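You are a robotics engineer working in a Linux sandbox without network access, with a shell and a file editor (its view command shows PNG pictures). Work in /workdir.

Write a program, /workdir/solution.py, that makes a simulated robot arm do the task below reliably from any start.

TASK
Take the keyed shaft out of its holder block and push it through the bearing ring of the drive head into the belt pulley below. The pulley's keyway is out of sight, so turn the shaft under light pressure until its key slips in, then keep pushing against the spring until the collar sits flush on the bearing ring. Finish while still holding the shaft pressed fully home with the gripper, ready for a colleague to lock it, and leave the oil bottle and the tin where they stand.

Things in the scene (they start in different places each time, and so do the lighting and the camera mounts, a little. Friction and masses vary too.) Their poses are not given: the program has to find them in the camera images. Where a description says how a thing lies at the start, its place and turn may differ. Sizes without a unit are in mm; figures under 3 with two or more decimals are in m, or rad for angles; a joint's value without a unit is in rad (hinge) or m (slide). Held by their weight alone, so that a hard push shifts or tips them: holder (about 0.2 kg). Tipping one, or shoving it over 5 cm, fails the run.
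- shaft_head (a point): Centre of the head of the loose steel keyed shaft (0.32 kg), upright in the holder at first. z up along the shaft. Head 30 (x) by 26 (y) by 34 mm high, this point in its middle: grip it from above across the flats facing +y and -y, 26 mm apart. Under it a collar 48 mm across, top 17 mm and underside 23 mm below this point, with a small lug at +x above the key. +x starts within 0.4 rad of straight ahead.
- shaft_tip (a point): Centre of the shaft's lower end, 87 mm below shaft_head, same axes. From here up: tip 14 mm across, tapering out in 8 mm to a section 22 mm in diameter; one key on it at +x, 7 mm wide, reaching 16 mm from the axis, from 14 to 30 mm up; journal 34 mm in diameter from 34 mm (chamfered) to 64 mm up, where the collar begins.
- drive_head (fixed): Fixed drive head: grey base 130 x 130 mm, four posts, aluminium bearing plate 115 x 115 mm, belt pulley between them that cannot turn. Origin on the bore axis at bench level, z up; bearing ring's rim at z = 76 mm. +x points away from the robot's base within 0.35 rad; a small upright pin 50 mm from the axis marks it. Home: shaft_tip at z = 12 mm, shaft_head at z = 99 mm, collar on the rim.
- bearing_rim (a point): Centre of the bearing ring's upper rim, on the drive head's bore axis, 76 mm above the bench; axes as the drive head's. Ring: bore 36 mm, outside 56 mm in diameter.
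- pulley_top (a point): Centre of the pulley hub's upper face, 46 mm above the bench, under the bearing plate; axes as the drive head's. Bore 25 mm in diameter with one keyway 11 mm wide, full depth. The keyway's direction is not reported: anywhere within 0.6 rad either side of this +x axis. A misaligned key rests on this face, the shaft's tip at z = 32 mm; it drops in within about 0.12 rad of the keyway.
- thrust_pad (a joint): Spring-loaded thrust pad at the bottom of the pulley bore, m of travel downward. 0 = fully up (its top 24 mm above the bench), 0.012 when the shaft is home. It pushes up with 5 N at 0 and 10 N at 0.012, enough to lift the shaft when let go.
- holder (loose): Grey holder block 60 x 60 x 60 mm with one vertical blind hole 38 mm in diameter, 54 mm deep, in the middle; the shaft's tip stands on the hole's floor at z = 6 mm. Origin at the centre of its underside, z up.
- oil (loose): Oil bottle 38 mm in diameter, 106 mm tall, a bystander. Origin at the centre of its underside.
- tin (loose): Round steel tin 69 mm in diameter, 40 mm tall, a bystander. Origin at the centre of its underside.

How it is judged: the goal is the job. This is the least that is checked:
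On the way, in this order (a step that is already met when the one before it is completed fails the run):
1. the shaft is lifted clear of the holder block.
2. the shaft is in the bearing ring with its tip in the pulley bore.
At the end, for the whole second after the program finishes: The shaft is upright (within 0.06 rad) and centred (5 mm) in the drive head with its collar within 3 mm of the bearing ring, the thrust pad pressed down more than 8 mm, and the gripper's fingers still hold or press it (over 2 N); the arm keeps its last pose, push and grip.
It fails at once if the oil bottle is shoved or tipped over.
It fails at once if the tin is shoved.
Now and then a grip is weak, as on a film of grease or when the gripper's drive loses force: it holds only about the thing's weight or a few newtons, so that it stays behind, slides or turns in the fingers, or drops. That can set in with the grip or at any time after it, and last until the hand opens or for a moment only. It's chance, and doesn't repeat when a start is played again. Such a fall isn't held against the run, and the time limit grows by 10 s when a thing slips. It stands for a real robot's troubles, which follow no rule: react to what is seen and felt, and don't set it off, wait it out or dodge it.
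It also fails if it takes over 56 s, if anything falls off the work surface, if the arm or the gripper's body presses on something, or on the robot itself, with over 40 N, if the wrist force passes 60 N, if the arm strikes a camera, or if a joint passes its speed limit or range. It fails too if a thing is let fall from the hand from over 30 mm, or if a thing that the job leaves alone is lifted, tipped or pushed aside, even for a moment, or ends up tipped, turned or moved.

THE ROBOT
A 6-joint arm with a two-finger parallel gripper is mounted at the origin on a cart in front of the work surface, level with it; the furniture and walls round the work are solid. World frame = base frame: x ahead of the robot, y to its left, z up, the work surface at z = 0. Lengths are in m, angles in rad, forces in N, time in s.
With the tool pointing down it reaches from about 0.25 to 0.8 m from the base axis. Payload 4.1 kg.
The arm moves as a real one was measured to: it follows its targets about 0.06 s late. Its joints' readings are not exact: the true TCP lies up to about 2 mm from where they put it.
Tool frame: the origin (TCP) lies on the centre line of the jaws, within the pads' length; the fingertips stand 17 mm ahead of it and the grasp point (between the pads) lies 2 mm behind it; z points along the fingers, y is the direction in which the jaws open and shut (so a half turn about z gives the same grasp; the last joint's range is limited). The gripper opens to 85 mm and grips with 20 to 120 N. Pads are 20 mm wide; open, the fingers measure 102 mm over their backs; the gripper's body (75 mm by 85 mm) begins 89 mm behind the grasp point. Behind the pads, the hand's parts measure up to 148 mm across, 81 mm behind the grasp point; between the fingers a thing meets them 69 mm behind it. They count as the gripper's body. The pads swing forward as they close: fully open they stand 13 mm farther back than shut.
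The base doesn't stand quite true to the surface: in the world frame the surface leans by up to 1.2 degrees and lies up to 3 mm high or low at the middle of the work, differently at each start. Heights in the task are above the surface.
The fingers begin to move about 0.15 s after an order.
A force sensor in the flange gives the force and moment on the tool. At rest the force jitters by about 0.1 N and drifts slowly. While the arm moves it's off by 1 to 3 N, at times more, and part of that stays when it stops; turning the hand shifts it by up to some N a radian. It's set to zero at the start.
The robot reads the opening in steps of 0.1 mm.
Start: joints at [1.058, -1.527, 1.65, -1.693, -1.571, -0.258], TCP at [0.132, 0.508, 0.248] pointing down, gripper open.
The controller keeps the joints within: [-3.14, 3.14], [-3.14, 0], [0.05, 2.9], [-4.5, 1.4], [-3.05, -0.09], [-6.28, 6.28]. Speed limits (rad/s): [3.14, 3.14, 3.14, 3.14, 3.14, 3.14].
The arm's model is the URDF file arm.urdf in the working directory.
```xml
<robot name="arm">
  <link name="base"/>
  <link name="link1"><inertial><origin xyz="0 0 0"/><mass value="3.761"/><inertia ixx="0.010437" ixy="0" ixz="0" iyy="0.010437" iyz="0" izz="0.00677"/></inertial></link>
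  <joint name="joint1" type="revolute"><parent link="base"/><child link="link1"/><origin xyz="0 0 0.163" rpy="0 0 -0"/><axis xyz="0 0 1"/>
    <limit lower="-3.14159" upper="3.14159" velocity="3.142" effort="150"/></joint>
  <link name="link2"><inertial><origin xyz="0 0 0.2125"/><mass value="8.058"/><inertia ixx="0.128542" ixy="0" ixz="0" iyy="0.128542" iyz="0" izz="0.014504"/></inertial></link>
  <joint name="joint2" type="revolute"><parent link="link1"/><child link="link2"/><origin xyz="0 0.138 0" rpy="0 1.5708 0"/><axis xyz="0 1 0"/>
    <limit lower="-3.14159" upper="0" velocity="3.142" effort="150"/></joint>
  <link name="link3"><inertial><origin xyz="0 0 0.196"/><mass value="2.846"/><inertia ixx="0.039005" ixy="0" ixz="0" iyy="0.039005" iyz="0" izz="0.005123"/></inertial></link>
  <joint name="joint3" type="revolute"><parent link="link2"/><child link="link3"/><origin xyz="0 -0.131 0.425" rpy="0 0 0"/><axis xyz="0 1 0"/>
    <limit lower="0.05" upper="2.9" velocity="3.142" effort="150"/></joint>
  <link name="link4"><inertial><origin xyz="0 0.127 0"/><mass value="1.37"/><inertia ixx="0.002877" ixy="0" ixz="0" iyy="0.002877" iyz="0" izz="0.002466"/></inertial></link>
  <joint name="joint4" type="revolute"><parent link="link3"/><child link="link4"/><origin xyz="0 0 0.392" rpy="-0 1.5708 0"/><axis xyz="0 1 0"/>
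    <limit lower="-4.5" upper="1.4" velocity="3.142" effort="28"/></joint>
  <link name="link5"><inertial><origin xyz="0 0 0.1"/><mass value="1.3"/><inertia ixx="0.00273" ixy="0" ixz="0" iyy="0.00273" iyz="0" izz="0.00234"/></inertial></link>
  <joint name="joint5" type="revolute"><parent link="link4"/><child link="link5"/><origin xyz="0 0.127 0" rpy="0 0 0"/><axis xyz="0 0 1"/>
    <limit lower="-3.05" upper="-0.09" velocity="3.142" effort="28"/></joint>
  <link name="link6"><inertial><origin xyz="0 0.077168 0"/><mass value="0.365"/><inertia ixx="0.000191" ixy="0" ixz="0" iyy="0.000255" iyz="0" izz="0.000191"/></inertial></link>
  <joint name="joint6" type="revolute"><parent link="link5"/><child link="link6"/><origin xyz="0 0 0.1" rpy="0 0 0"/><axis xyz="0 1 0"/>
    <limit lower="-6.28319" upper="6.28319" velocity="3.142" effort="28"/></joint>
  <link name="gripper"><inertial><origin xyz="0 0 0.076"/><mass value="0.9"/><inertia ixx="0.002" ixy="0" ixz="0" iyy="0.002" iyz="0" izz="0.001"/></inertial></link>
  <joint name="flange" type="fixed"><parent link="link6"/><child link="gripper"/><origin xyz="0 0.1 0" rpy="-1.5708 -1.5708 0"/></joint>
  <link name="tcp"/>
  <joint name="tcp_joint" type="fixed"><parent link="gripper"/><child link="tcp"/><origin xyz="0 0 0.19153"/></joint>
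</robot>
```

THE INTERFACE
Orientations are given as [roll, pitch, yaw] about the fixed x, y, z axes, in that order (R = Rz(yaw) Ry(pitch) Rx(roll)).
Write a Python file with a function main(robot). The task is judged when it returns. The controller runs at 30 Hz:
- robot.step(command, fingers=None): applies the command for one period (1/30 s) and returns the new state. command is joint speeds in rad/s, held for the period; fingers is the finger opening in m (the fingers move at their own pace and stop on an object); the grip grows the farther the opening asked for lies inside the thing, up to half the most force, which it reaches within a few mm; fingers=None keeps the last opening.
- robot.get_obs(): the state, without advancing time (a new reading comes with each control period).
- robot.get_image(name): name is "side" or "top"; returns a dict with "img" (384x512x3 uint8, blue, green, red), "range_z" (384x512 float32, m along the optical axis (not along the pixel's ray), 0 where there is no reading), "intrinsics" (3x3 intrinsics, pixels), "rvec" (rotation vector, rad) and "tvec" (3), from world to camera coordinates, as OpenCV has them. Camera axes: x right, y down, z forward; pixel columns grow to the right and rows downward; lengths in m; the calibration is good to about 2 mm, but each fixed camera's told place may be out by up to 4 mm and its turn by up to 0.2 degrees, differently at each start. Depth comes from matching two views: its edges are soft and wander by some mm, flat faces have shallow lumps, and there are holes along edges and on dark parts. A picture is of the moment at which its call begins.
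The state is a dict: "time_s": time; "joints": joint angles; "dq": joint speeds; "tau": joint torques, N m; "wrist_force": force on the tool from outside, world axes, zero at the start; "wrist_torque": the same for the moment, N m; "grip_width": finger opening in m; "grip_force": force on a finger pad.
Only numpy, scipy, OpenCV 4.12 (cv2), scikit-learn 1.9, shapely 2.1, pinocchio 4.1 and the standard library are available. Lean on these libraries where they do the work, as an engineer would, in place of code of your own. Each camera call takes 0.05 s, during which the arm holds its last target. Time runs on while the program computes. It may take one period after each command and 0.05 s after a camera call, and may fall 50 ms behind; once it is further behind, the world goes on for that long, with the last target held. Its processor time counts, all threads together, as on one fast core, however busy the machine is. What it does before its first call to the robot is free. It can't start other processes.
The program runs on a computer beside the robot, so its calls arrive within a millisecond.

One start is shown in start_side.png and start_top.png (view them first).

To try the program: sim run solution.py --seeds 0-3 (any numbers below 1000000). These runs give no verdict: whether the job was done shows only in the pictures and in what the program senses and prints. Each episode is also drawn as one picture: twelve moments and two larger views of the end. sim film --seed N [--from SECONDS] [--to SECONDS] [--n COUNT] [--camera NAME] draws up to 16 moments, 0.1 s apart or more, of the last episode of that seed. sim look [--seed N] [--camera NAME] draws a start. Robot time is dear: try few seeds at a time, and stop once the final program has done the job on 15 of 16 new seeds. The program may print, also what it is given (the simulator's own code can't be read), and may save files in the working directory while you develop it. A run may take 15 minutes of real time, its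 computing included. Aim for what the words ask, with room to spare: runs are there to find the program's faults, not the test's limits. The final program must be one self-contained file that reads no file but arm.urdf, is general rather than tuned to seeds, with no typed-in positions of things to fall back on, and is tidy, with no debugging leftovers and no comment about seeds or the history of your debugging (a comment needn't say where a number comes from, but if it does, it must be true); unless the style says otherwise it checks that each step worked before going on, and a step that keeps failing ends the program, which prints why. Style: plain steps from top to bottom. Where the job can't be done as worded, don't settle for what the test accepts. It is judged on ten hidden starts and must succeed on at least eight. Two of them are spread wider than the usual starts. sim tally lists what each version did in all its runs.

View /workdir/start_side.png

View /workdir/start_top.png

```bash
cd /workdir; ls -la; sim --help; sim run --help; sim look --help; sim film --help; nproc; python -c "import matplotlib; print(matplotlib.__version__)"
```

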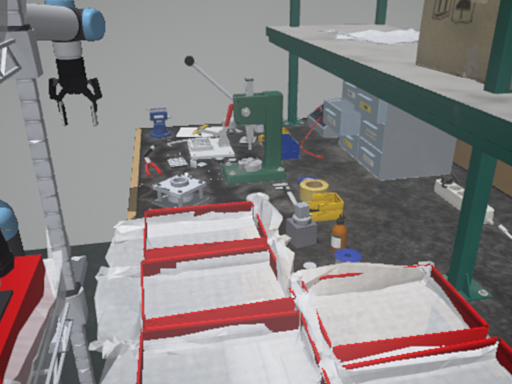

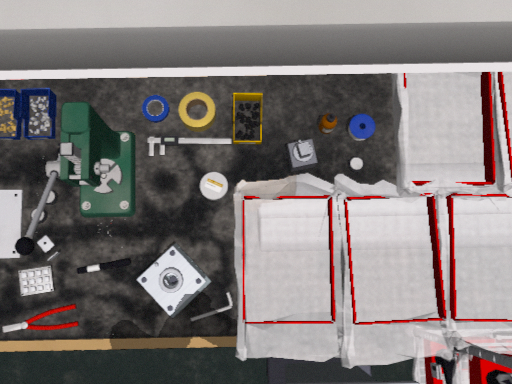

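```text
total 576
drwxr-xr-x  3 agent agent   4096 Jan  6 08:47 .
drwxr-xr-x 23 root  root    4096 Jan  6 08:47 ..
-rw-r--r--  1 agent agent   2854 Jan  1  1970 arm.urdf
drwxr-xr-x  2 agent agent   4096 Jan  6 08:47 pics
-rw-r--r--  1 agent agent 256424 Jan  1  1970 start_side.png
-rw-r--r--  1 agent agent 313199 Jan  1  1970 start_top.png
usage: sim [-h] {run,look,film,tally} ...

positional arguments:
  {run,look,film,tally}

options:
  -h, --help            show this help message and exit
usage: sim run [-h] [--seeds SEEDS] [--film] program

positional arguments:
  program

options:
  -h, --help     show this help message and exit
  --seeds SEEDS
  --film
usage: sim look [-h] [--seed SEED] [--camera CAMERA]

options:
  -h, --help       show this help message and exit
  --seed SEED
  --camera CAMERA
usage: sim film [-h] [--seed SEED] [--from START] [--to STOP] [--n N]
                [--camera CAMERA]

options:
  -h, --help       show this help message and exit
  --seed SEED
  --from START
  --to STOP
  --n N
  --camera CAMERA
4
Traceback (most recent call last):
  File "<string>", line 1, in <module>
    import matplotlib; print(matplotlib.__version__)
    ^^^^^^^^^^^^^^^^^
ModuleNotFoundError: No module named 'matplotlib'
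```

```bash
cd /workdir; mkdir -p data; cat > cap.py <<'E'
import numpy as np, pickle, time, os
def main(robot):
    o=robot.get_obs()
    d={'obs':o}
    for n in ('top','side'):
        d[n]=[robot.get_image(n) for i in range(4)]
    k=len(os.listdir('data'))
    pickle.dump(d,open(f'data/c{k}_{os.getpid()}.pkl','wb'))
    print(o)
    for n in ('top','side'):
        print({a:b for a,b in d[n][0].items() if a not in('img','range_z')})
E
sim run cap.py --seeds 0-3; ls data pics; sim tally
```

```text
seed 0: ran (1.7 s)
  peaks (forces smoothed over 0.04 s; joint_speed as a share of its limit): {'wrist_N': 0.02, 'joint_speed': 0.0}
  printed:
    {'time_s': 0.0, 'joints': array([ 1.057896, -1.527096,  1.649604, -1.6932  , -1.5708  , -0.258108]), 'dq': array([ 2.91052456e-04, -2.62480405e-06, -1.16043224e-04, -1.12476847e-03,
            2.14359306e-04, -2.71844470e-04]), 'tau': array([ 9.04059999e-03, -2.50924815e+01, -2.29293822e+01, -2.51707596e+00,
           -4.29065395e-03,  4.76613549e-03]), 'wrist_force': array([0., 0., 0.]), 'wrist_torque': array([-6.02504352e-05, -8.47742872e-04,  5.12808480e-04]), 'grip_force': 0.0, 'grip_width': 0.085371}
    {'intrinsics': array([[559.08438193,   0.        , 245.05060779],
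           [  0.        , 559.08438193, 200.33314614],
           [  0.        ,   0.        ,   1.        ]]), 'rvec': array([ 2.16924292, -2.15782413,  0.15852503]), 'tvec': array([0.24448451, 0.61557522, 1.32589316])}
    {'intrinsics': array([[474.39232026,   0.        , 256.98464458],
           [  0.        , 474.39232026, 194.12954208],
           [  0.        ,   0.        ,   1.        ]]), 'rvec': array([ 1.96632964, -0.22417025,  0.11520696]), 'tvec': array([-0.52950569,  0.22762715,  1.03383445])}
seed 1: ran (1.7 s)
  peaks (forces smoothed over 0.04 s; joint_speed as a share of its limit): {'wrist_N': 0.03, 'joint_speed': 0.0}
  printed:
    {'time_s': 0.0, 'joints': array([ 1.057896, -1.527096,  1.649604, -1.6932  , -1.5708  , -0.258096]), 'dq': array([-3.04612346e-04,  5.30803972e-05, -1.99682273e-04, -4.01969465e-04,
            3.45481752e-04,  4.58823886e-04]), 'tau': array([-4.92099548e-01, -2.43433603e+01, -2.29992877e+01, -2.54631363e+00,
           -4.54235602e-03,  1.12789623e-02]), 'wrist_force': array([0., 0., 0.]), 'wrist_torque': array([0.00982582, 0.00655017, 0.00370248]), 'grip_force': 0.0, 'grip_width': 0.085371}
    {'intrinsics': array([[559.08438193,   0.        , 245.05060779],
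           [  0.        , 559.08438193, 200.33314614],
           [  0.        ,   0.        ,   1.        ]]), 'rvec': array([ 2.17441561, -2.21209078,  0.13511438]), 'tvec': array([0.23785229, 0.58002796, 1.3484121 ])}
    {'intrinsics': array([[474.39232026,   0.        , 256.98464458],
           [  0.        , 474.39232026, 194.12954208],
           [  0.        ,   0.        ,   1.        ]]), 'rvec': array([ 2.01528152, -0.21421265,  0.09754216]), 'tvec': array([-0.53762097,  0.21773521,  1.05291871])}
seed 2: ran (1.7 s)
  peaks (forces smoothed over 0.04 s; joint_speed as a share of its limit): {'wrist_N': 0.02, 'joint_speed': 0.0}
  printed:
    {'time_s': 0.0, 'joints': array([ 1.057908, -1.527096,  1.649604, -1.6932  , -1.5708  , -0.258096]), 'dq': array([-4.99891350e-04, -3.01259984e-04,  4.75106205e-04,  1.12648601e-05,
            4.18978752e-04, -2.82473303e-04]), 'tau': array([ 1.29360366e-01, -2.52935511e+01, -2.29109915e+01, -2.51023770e+00,
            2.18991303e-04, -8.70767155e-03]), 'wrist_force': array([0., 0., 0.]), 'wrist_torque': array([-0.00015084,  0.00142748,  0.00107645]), 'grip_force': 0.0, 'grip_width': 0.085371}
    {'intrinsics': array([[559.08438193,   0.        , 245.05060779],
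           [  0.        , 559.08438193, 200.33314614],
           [  0.        ,   0.        ,   1.        ]]), 'rvec': array([ 2.12847718, -2.19017565,  0.14753408]), 'tvec': array([0.25210574, 0.59016124, 1.34618155])}
    {'intrinsics': array([[474.39232026,   0.        , 256.98464458],
           [  0.        , 474.39232026, 194.12954208],
           [  0.        ,   0.        ,   1.        ]]), 'rvec': array([ 1.9613763 , -0.20831312,  0.11503573]), 'tvec': array([-0.54362364,  0.23896975,  1.03954699])}
seed 3: ran (1.7 s)
  peaks (forces smoothed over 0.04 s; joint_speed as a share of its limit): {'wrist_N': 0.02, 'joint_speed': 0.0}
  printed:
    {'time_s': 0.0, 'joints': array([ 1.057896, -1.527096,  1.649604, -1.6932  , -1.5708  , -0.258096]), 'dq': array([-0.00037764,  0.00024958,  0.00023234,  0.00047975, -0.0002149 ,
           -0.00042068]), 'tau': array([ 5.85152359e-01, -2.53490944e+01, -2.29070970e+01, -2.49440067e+00,
            3.63124434e-02, -1.83397190e-03]), 'wrist_force': array([0., 0., 0.]), 'wrist_torque': array([-0.00773532,  0.00121156,  0.00589683]), 'grip_force': 0.0, 'grip_width': 0.085371}
    {'intrinsics': array([[559.08438193,   0.        , 245.05060779],
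           [  0.        , 559.08438193, 200.33314614],
           [  0.        ,   0.        ,   1.        ]]), 'rvec': array([ 2.14843332, -2.17394012,  0.16052294]), 'tvec': array([0.24352815, 0.59101522, 1.33734024])}
    {'intrinsics': array([[474.39232026,   0.        , 256.98464458],
           [  0.        , 474.39232026, 194.12954208],
           [  0.        ,   0.        ,   1.        ]]), 'rvec': array([ 1.98850261, -0.16886655,  0.17164687]), 'tvec': array([-0.54581736,  0.18450418,  1.03678429])}
4 run
data:
c0_921.pkl
c1_922.pkl
c2_924.pkl
c3_923.pkl

pics:
version 1, cap.py: 4 runs, on seeds 0-3; peak wrist force 0 N, highest fall 0 mm, largest shift of a thing to be left alone 0 mm
The program as it stands hasn't run.
```

```bash
cd /workdir; for s in 4 5 6 7 8 9; do sim look --seed $s; done; ls pics
cat > v.py <<'E'
import pickle,glob,cv2,numpy as np
D=[pickle.load(open(f,'rb')) for f in sorted(glob.glob('data/*.pkl'))]
def cloud(im):
    z=im['range_z'];K=im['intrinsics'];R=cv2.Rodrigues(np.asarray(im['rvec'],float))[0]
    v,u=np.indices(z.shape)
    P=np.stack([(u-K[0,2])/K[0,0]*z,(v-K[1,2])/K[1,1]*z,z],-1)
    return (P-im['tvec'])@R
if __name__=='__main__':
    rows=[]
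    for d in D:
        im=d['top'][0];P=cloud(im)
        h=cv2.applyColorMap(np.clip((P[...,2]+.02)/.2*255,0,255).astype(np.uint8),cv2.COLORMAP_JET);h[im['range_z']==0]=0
        rows.append(np.hstack([im['img'],h,d['side'][0]['img']]))
        for n in('top','side'):
            R=cv2.Rodrigues(d[n][0]['rvec'])[0];print(n,-R.T@d[n][0]['tvec'])
    cv2.imwrite('a.png',np.vstack(rows))
E
python v.py
```

View /workdir/a.png

```text
picture: /workdir/pics/look_1.png
picture: /workdir/pics/look_2.png
picture: /workdir/pics/look_3.png
picture: /workdir/pics/look_4.png
picture: /workdir/pics/look_5.png
picture: /workdir/pics/look_6.png
look_1.png
look_2.png
look_3.png
look_4.png
look_5.png
look_6.png
top [0.41389188 0.26075704 1.39920804]
side [ 0.33766222 -0.9558412   0.61581806]
top [0.4646458  0.27746471 1.38504114]
side [ 0.37851668 -0.94191959  0.64389079]
top [0.43995793 0.27193582 1.38895145]
side [ 0.35056803 -0.95463732  0.60561846]
top [0.42128669 0.24982832 1.40860061]
side [ 0.37021176 -0.95757527  0.61586036]
```

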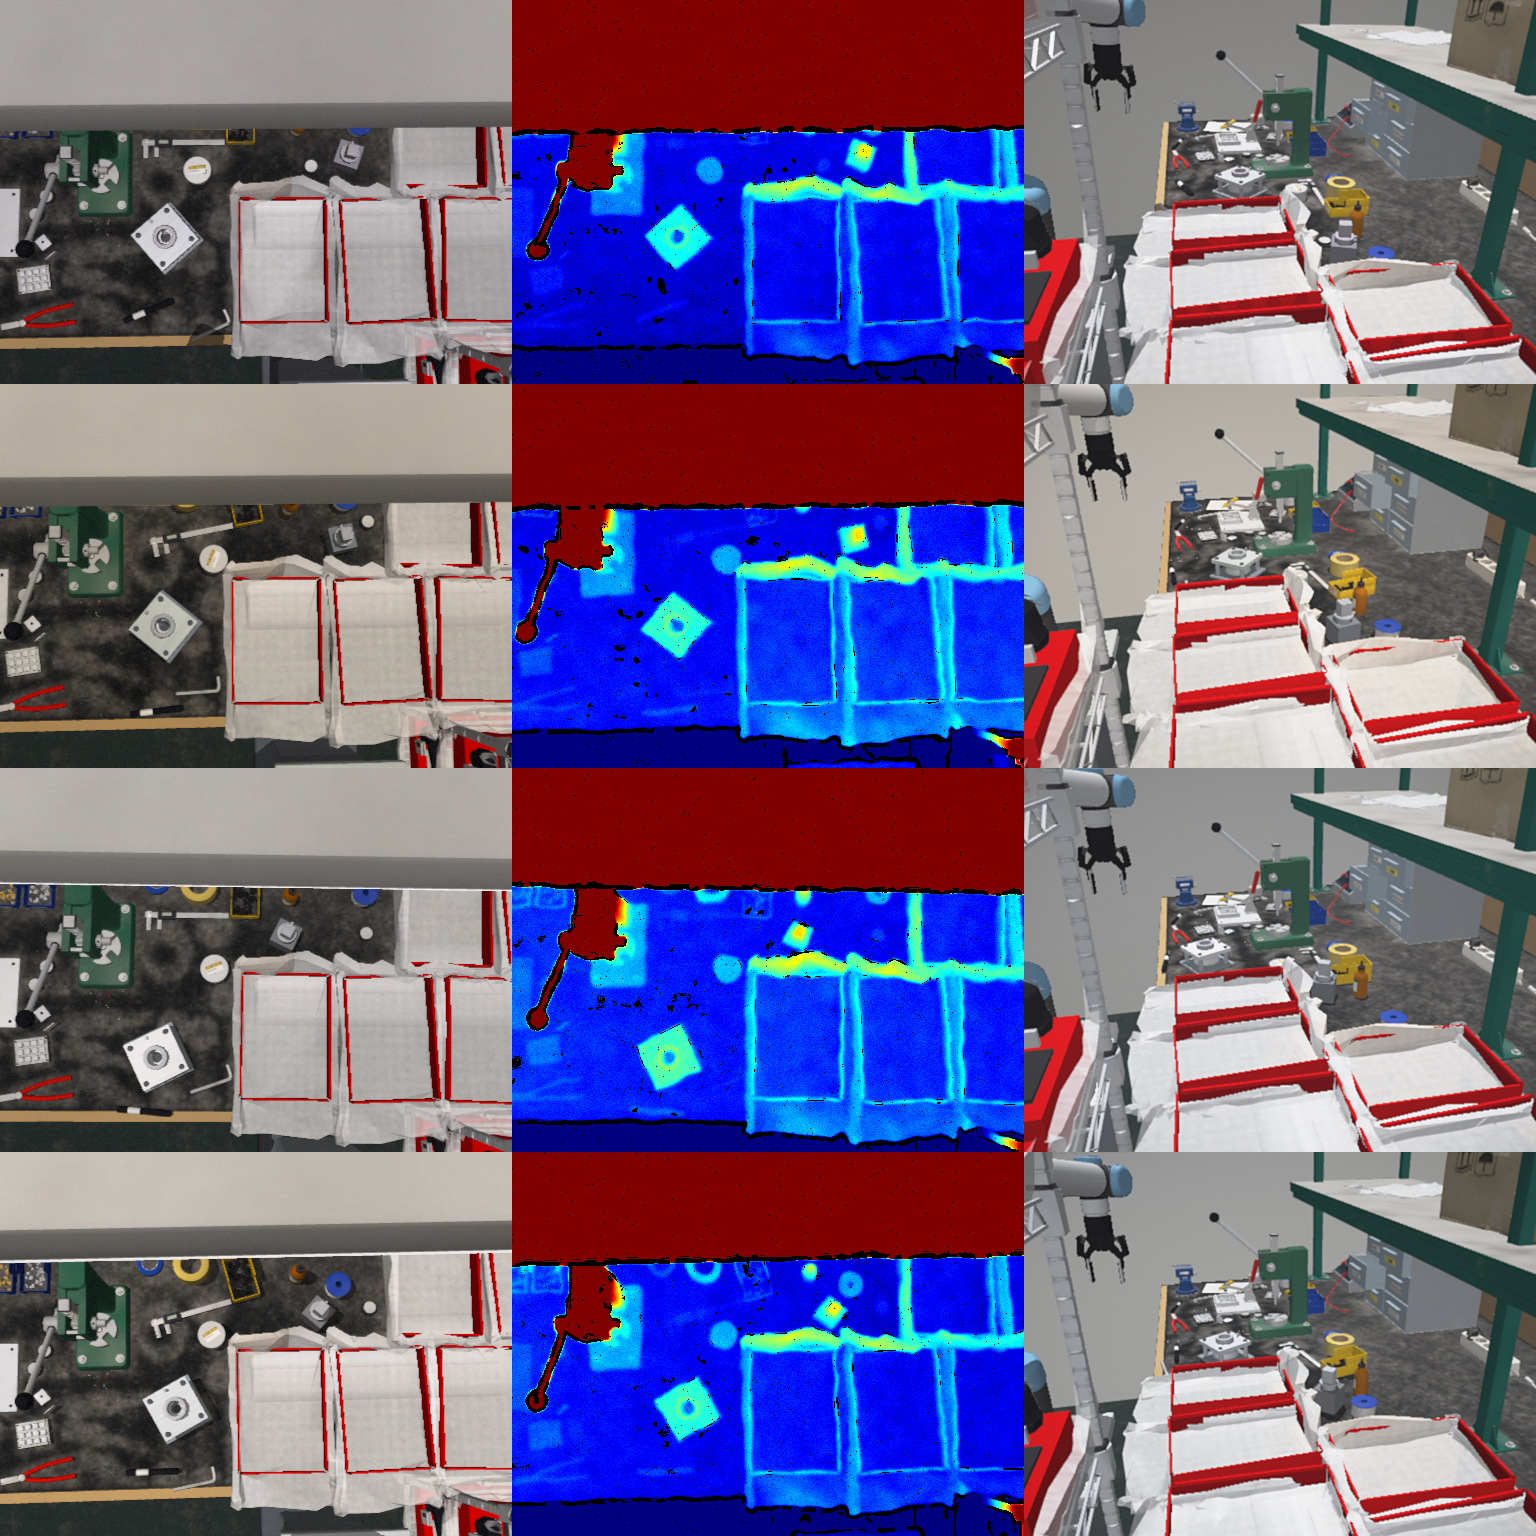

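```bash
cd /workdir; cat > v2.py <<'E'
from v import *
def proj(im,p):
    return cv2.projectPoints(np.array(p,float).reshape(-1,3),im['rvec'],im['tvec'],im['intrinsics'],None)[0].reshape(-1,2)
H=[(351,152),(345,152),(287,164),(321,157)];Dr=[(166,237),(164,240),(157,289),(175,256)]
rows=[]
for d,h,dr in zip(D,H,Dr):
    im=d['top'][0];P=cloud(im);r=[]
    for c,w in((h,24),(dr,44)):
        p=P[c[1],c[0]];print(p)
        for n in('top','side'):
            u,v=proj(d[n][0],p)[0].astype(int)
            a=np.mean([i['img'] for i in d[n]],0).astype(np.uint8)
            r.append(cv2.resize(a[v-w:v+w,u-w:u+w],(400,400),interpolation=cv2.INTER_CUBIC))
    rows.append(np.hstack(r))
    print(np.std([i['img'].astype(float) for i in d['top']],0).mean(),np.median(np.std([i['range_z'] for i in d['top']],0)))
cv2.imwrite('a.png',np.vstack(rows))
L=[cv2.imread(f'pics/look_{i}.png') for i in range(1,7)];print(L[0].shape)
cv2.imwrite('b.png',np.vstack([np.hstack(L[i:i+2]) for i in(0,2,4)]))
E
python v2.py
```

View /workdir/a.png

View /workdir/b.png

```text
[ 0.69768702 -0.01482781  0.10501127]
[0.50699197 0.43175768 0.02211462]
1.5109834180052952 0.0019204116
[ 0.6854284  -0.00345228  0.10942012]
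[0.49061821 0.42594728 0.02287528]
1.512562336247323 0.0019594943
[0.68957152 0.15226164 0.11660523]
[0.39981656 0.45717835 0.03349991]
1.4637867118661192 0.001932051
[0.68787443 0.05184128 0.10124783]
[0.46537097 0.41128605 0.0258957 ]
1.4460450980422521 0.0021405518
(384, 512, 3)
```

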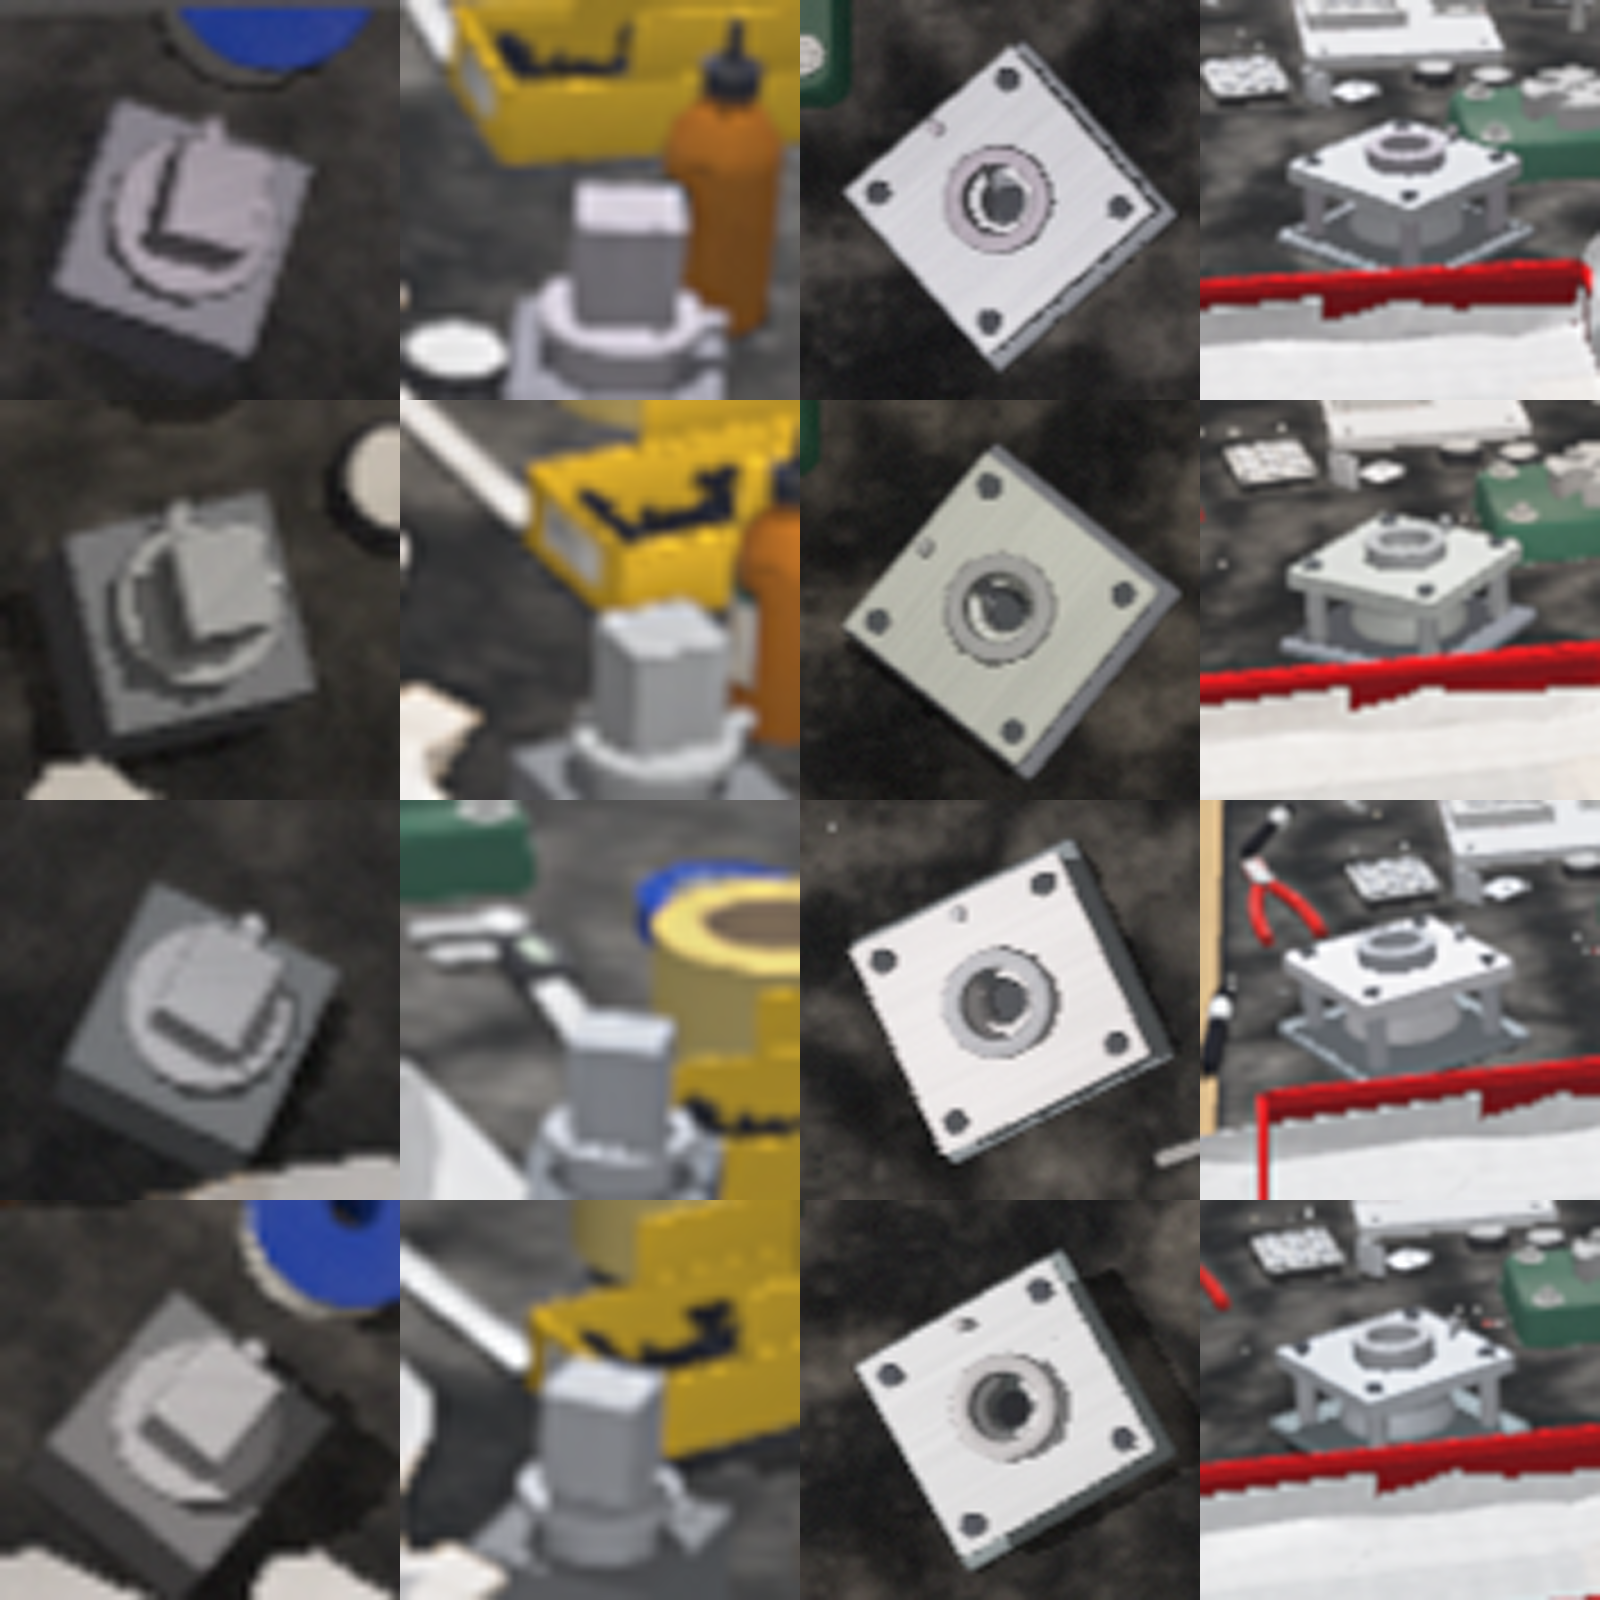

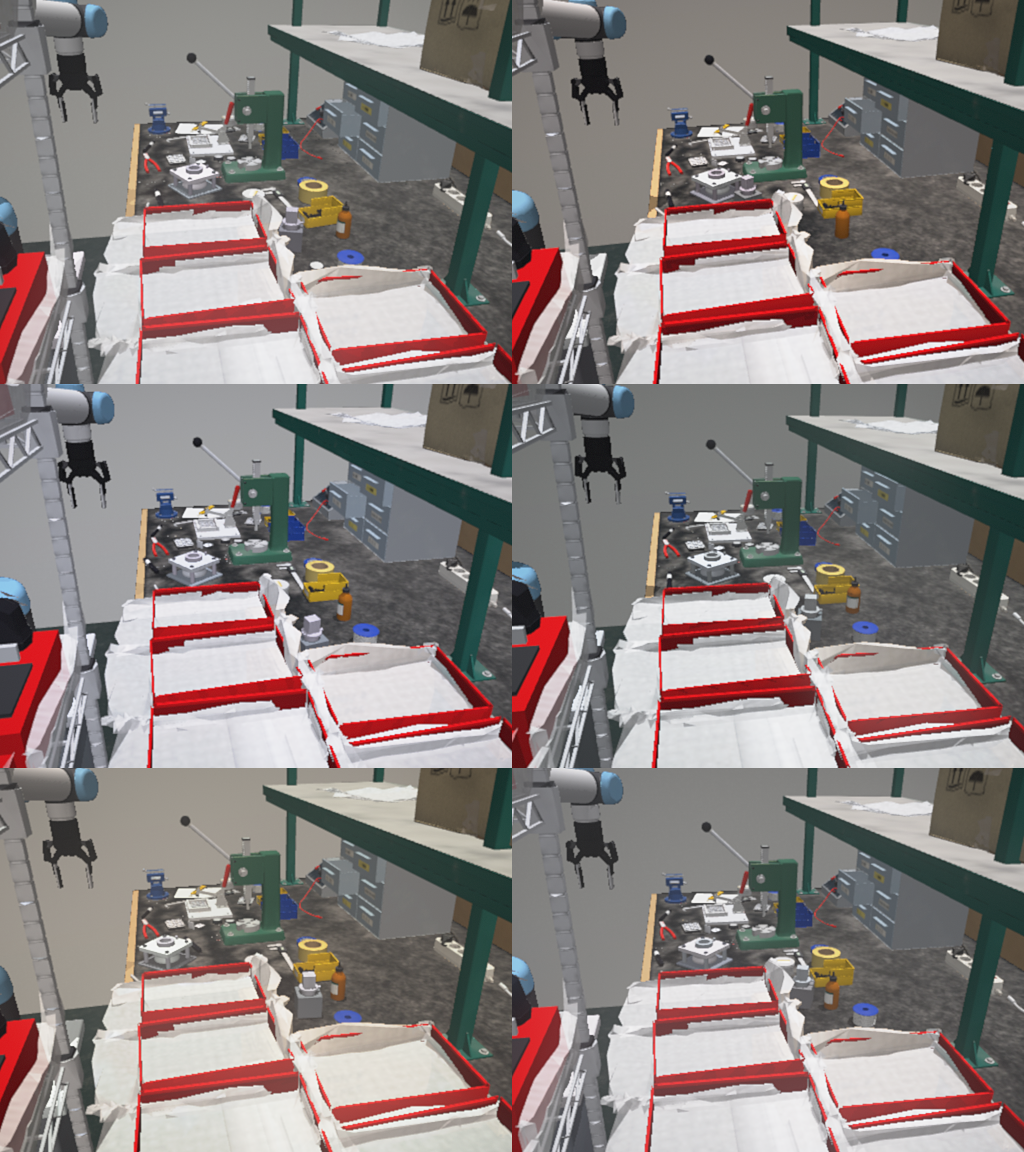

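```bash
cd /workdir; mkdir -p looks; for s in $(seq 4 43); do f=$(sim look --seed $s --camera top | awk '{print $2}'); cp $f looks/t$s.png; done
python - <<'E'
import cv2,numpy as np
L=[cv2.imread(f'looks/t{i}.png')[60:360,40:440].copy() for i in range(4,44)]
for i,l in enumerate(L): cv2.putText(l,str(i+4),(5,20),0,.7,(0,0,255),2)
cv2.imwrite('a.png',np.vstack([np.hstack(L[i:i+4]) for i in range(0,20,4)]))
cv2.imwrite('b.png',np.vstack([np.hstack(L[i:i+4]) for i in range(20,40,4)]))
E
```

View /workdir/a.png

View /workdir/b.png

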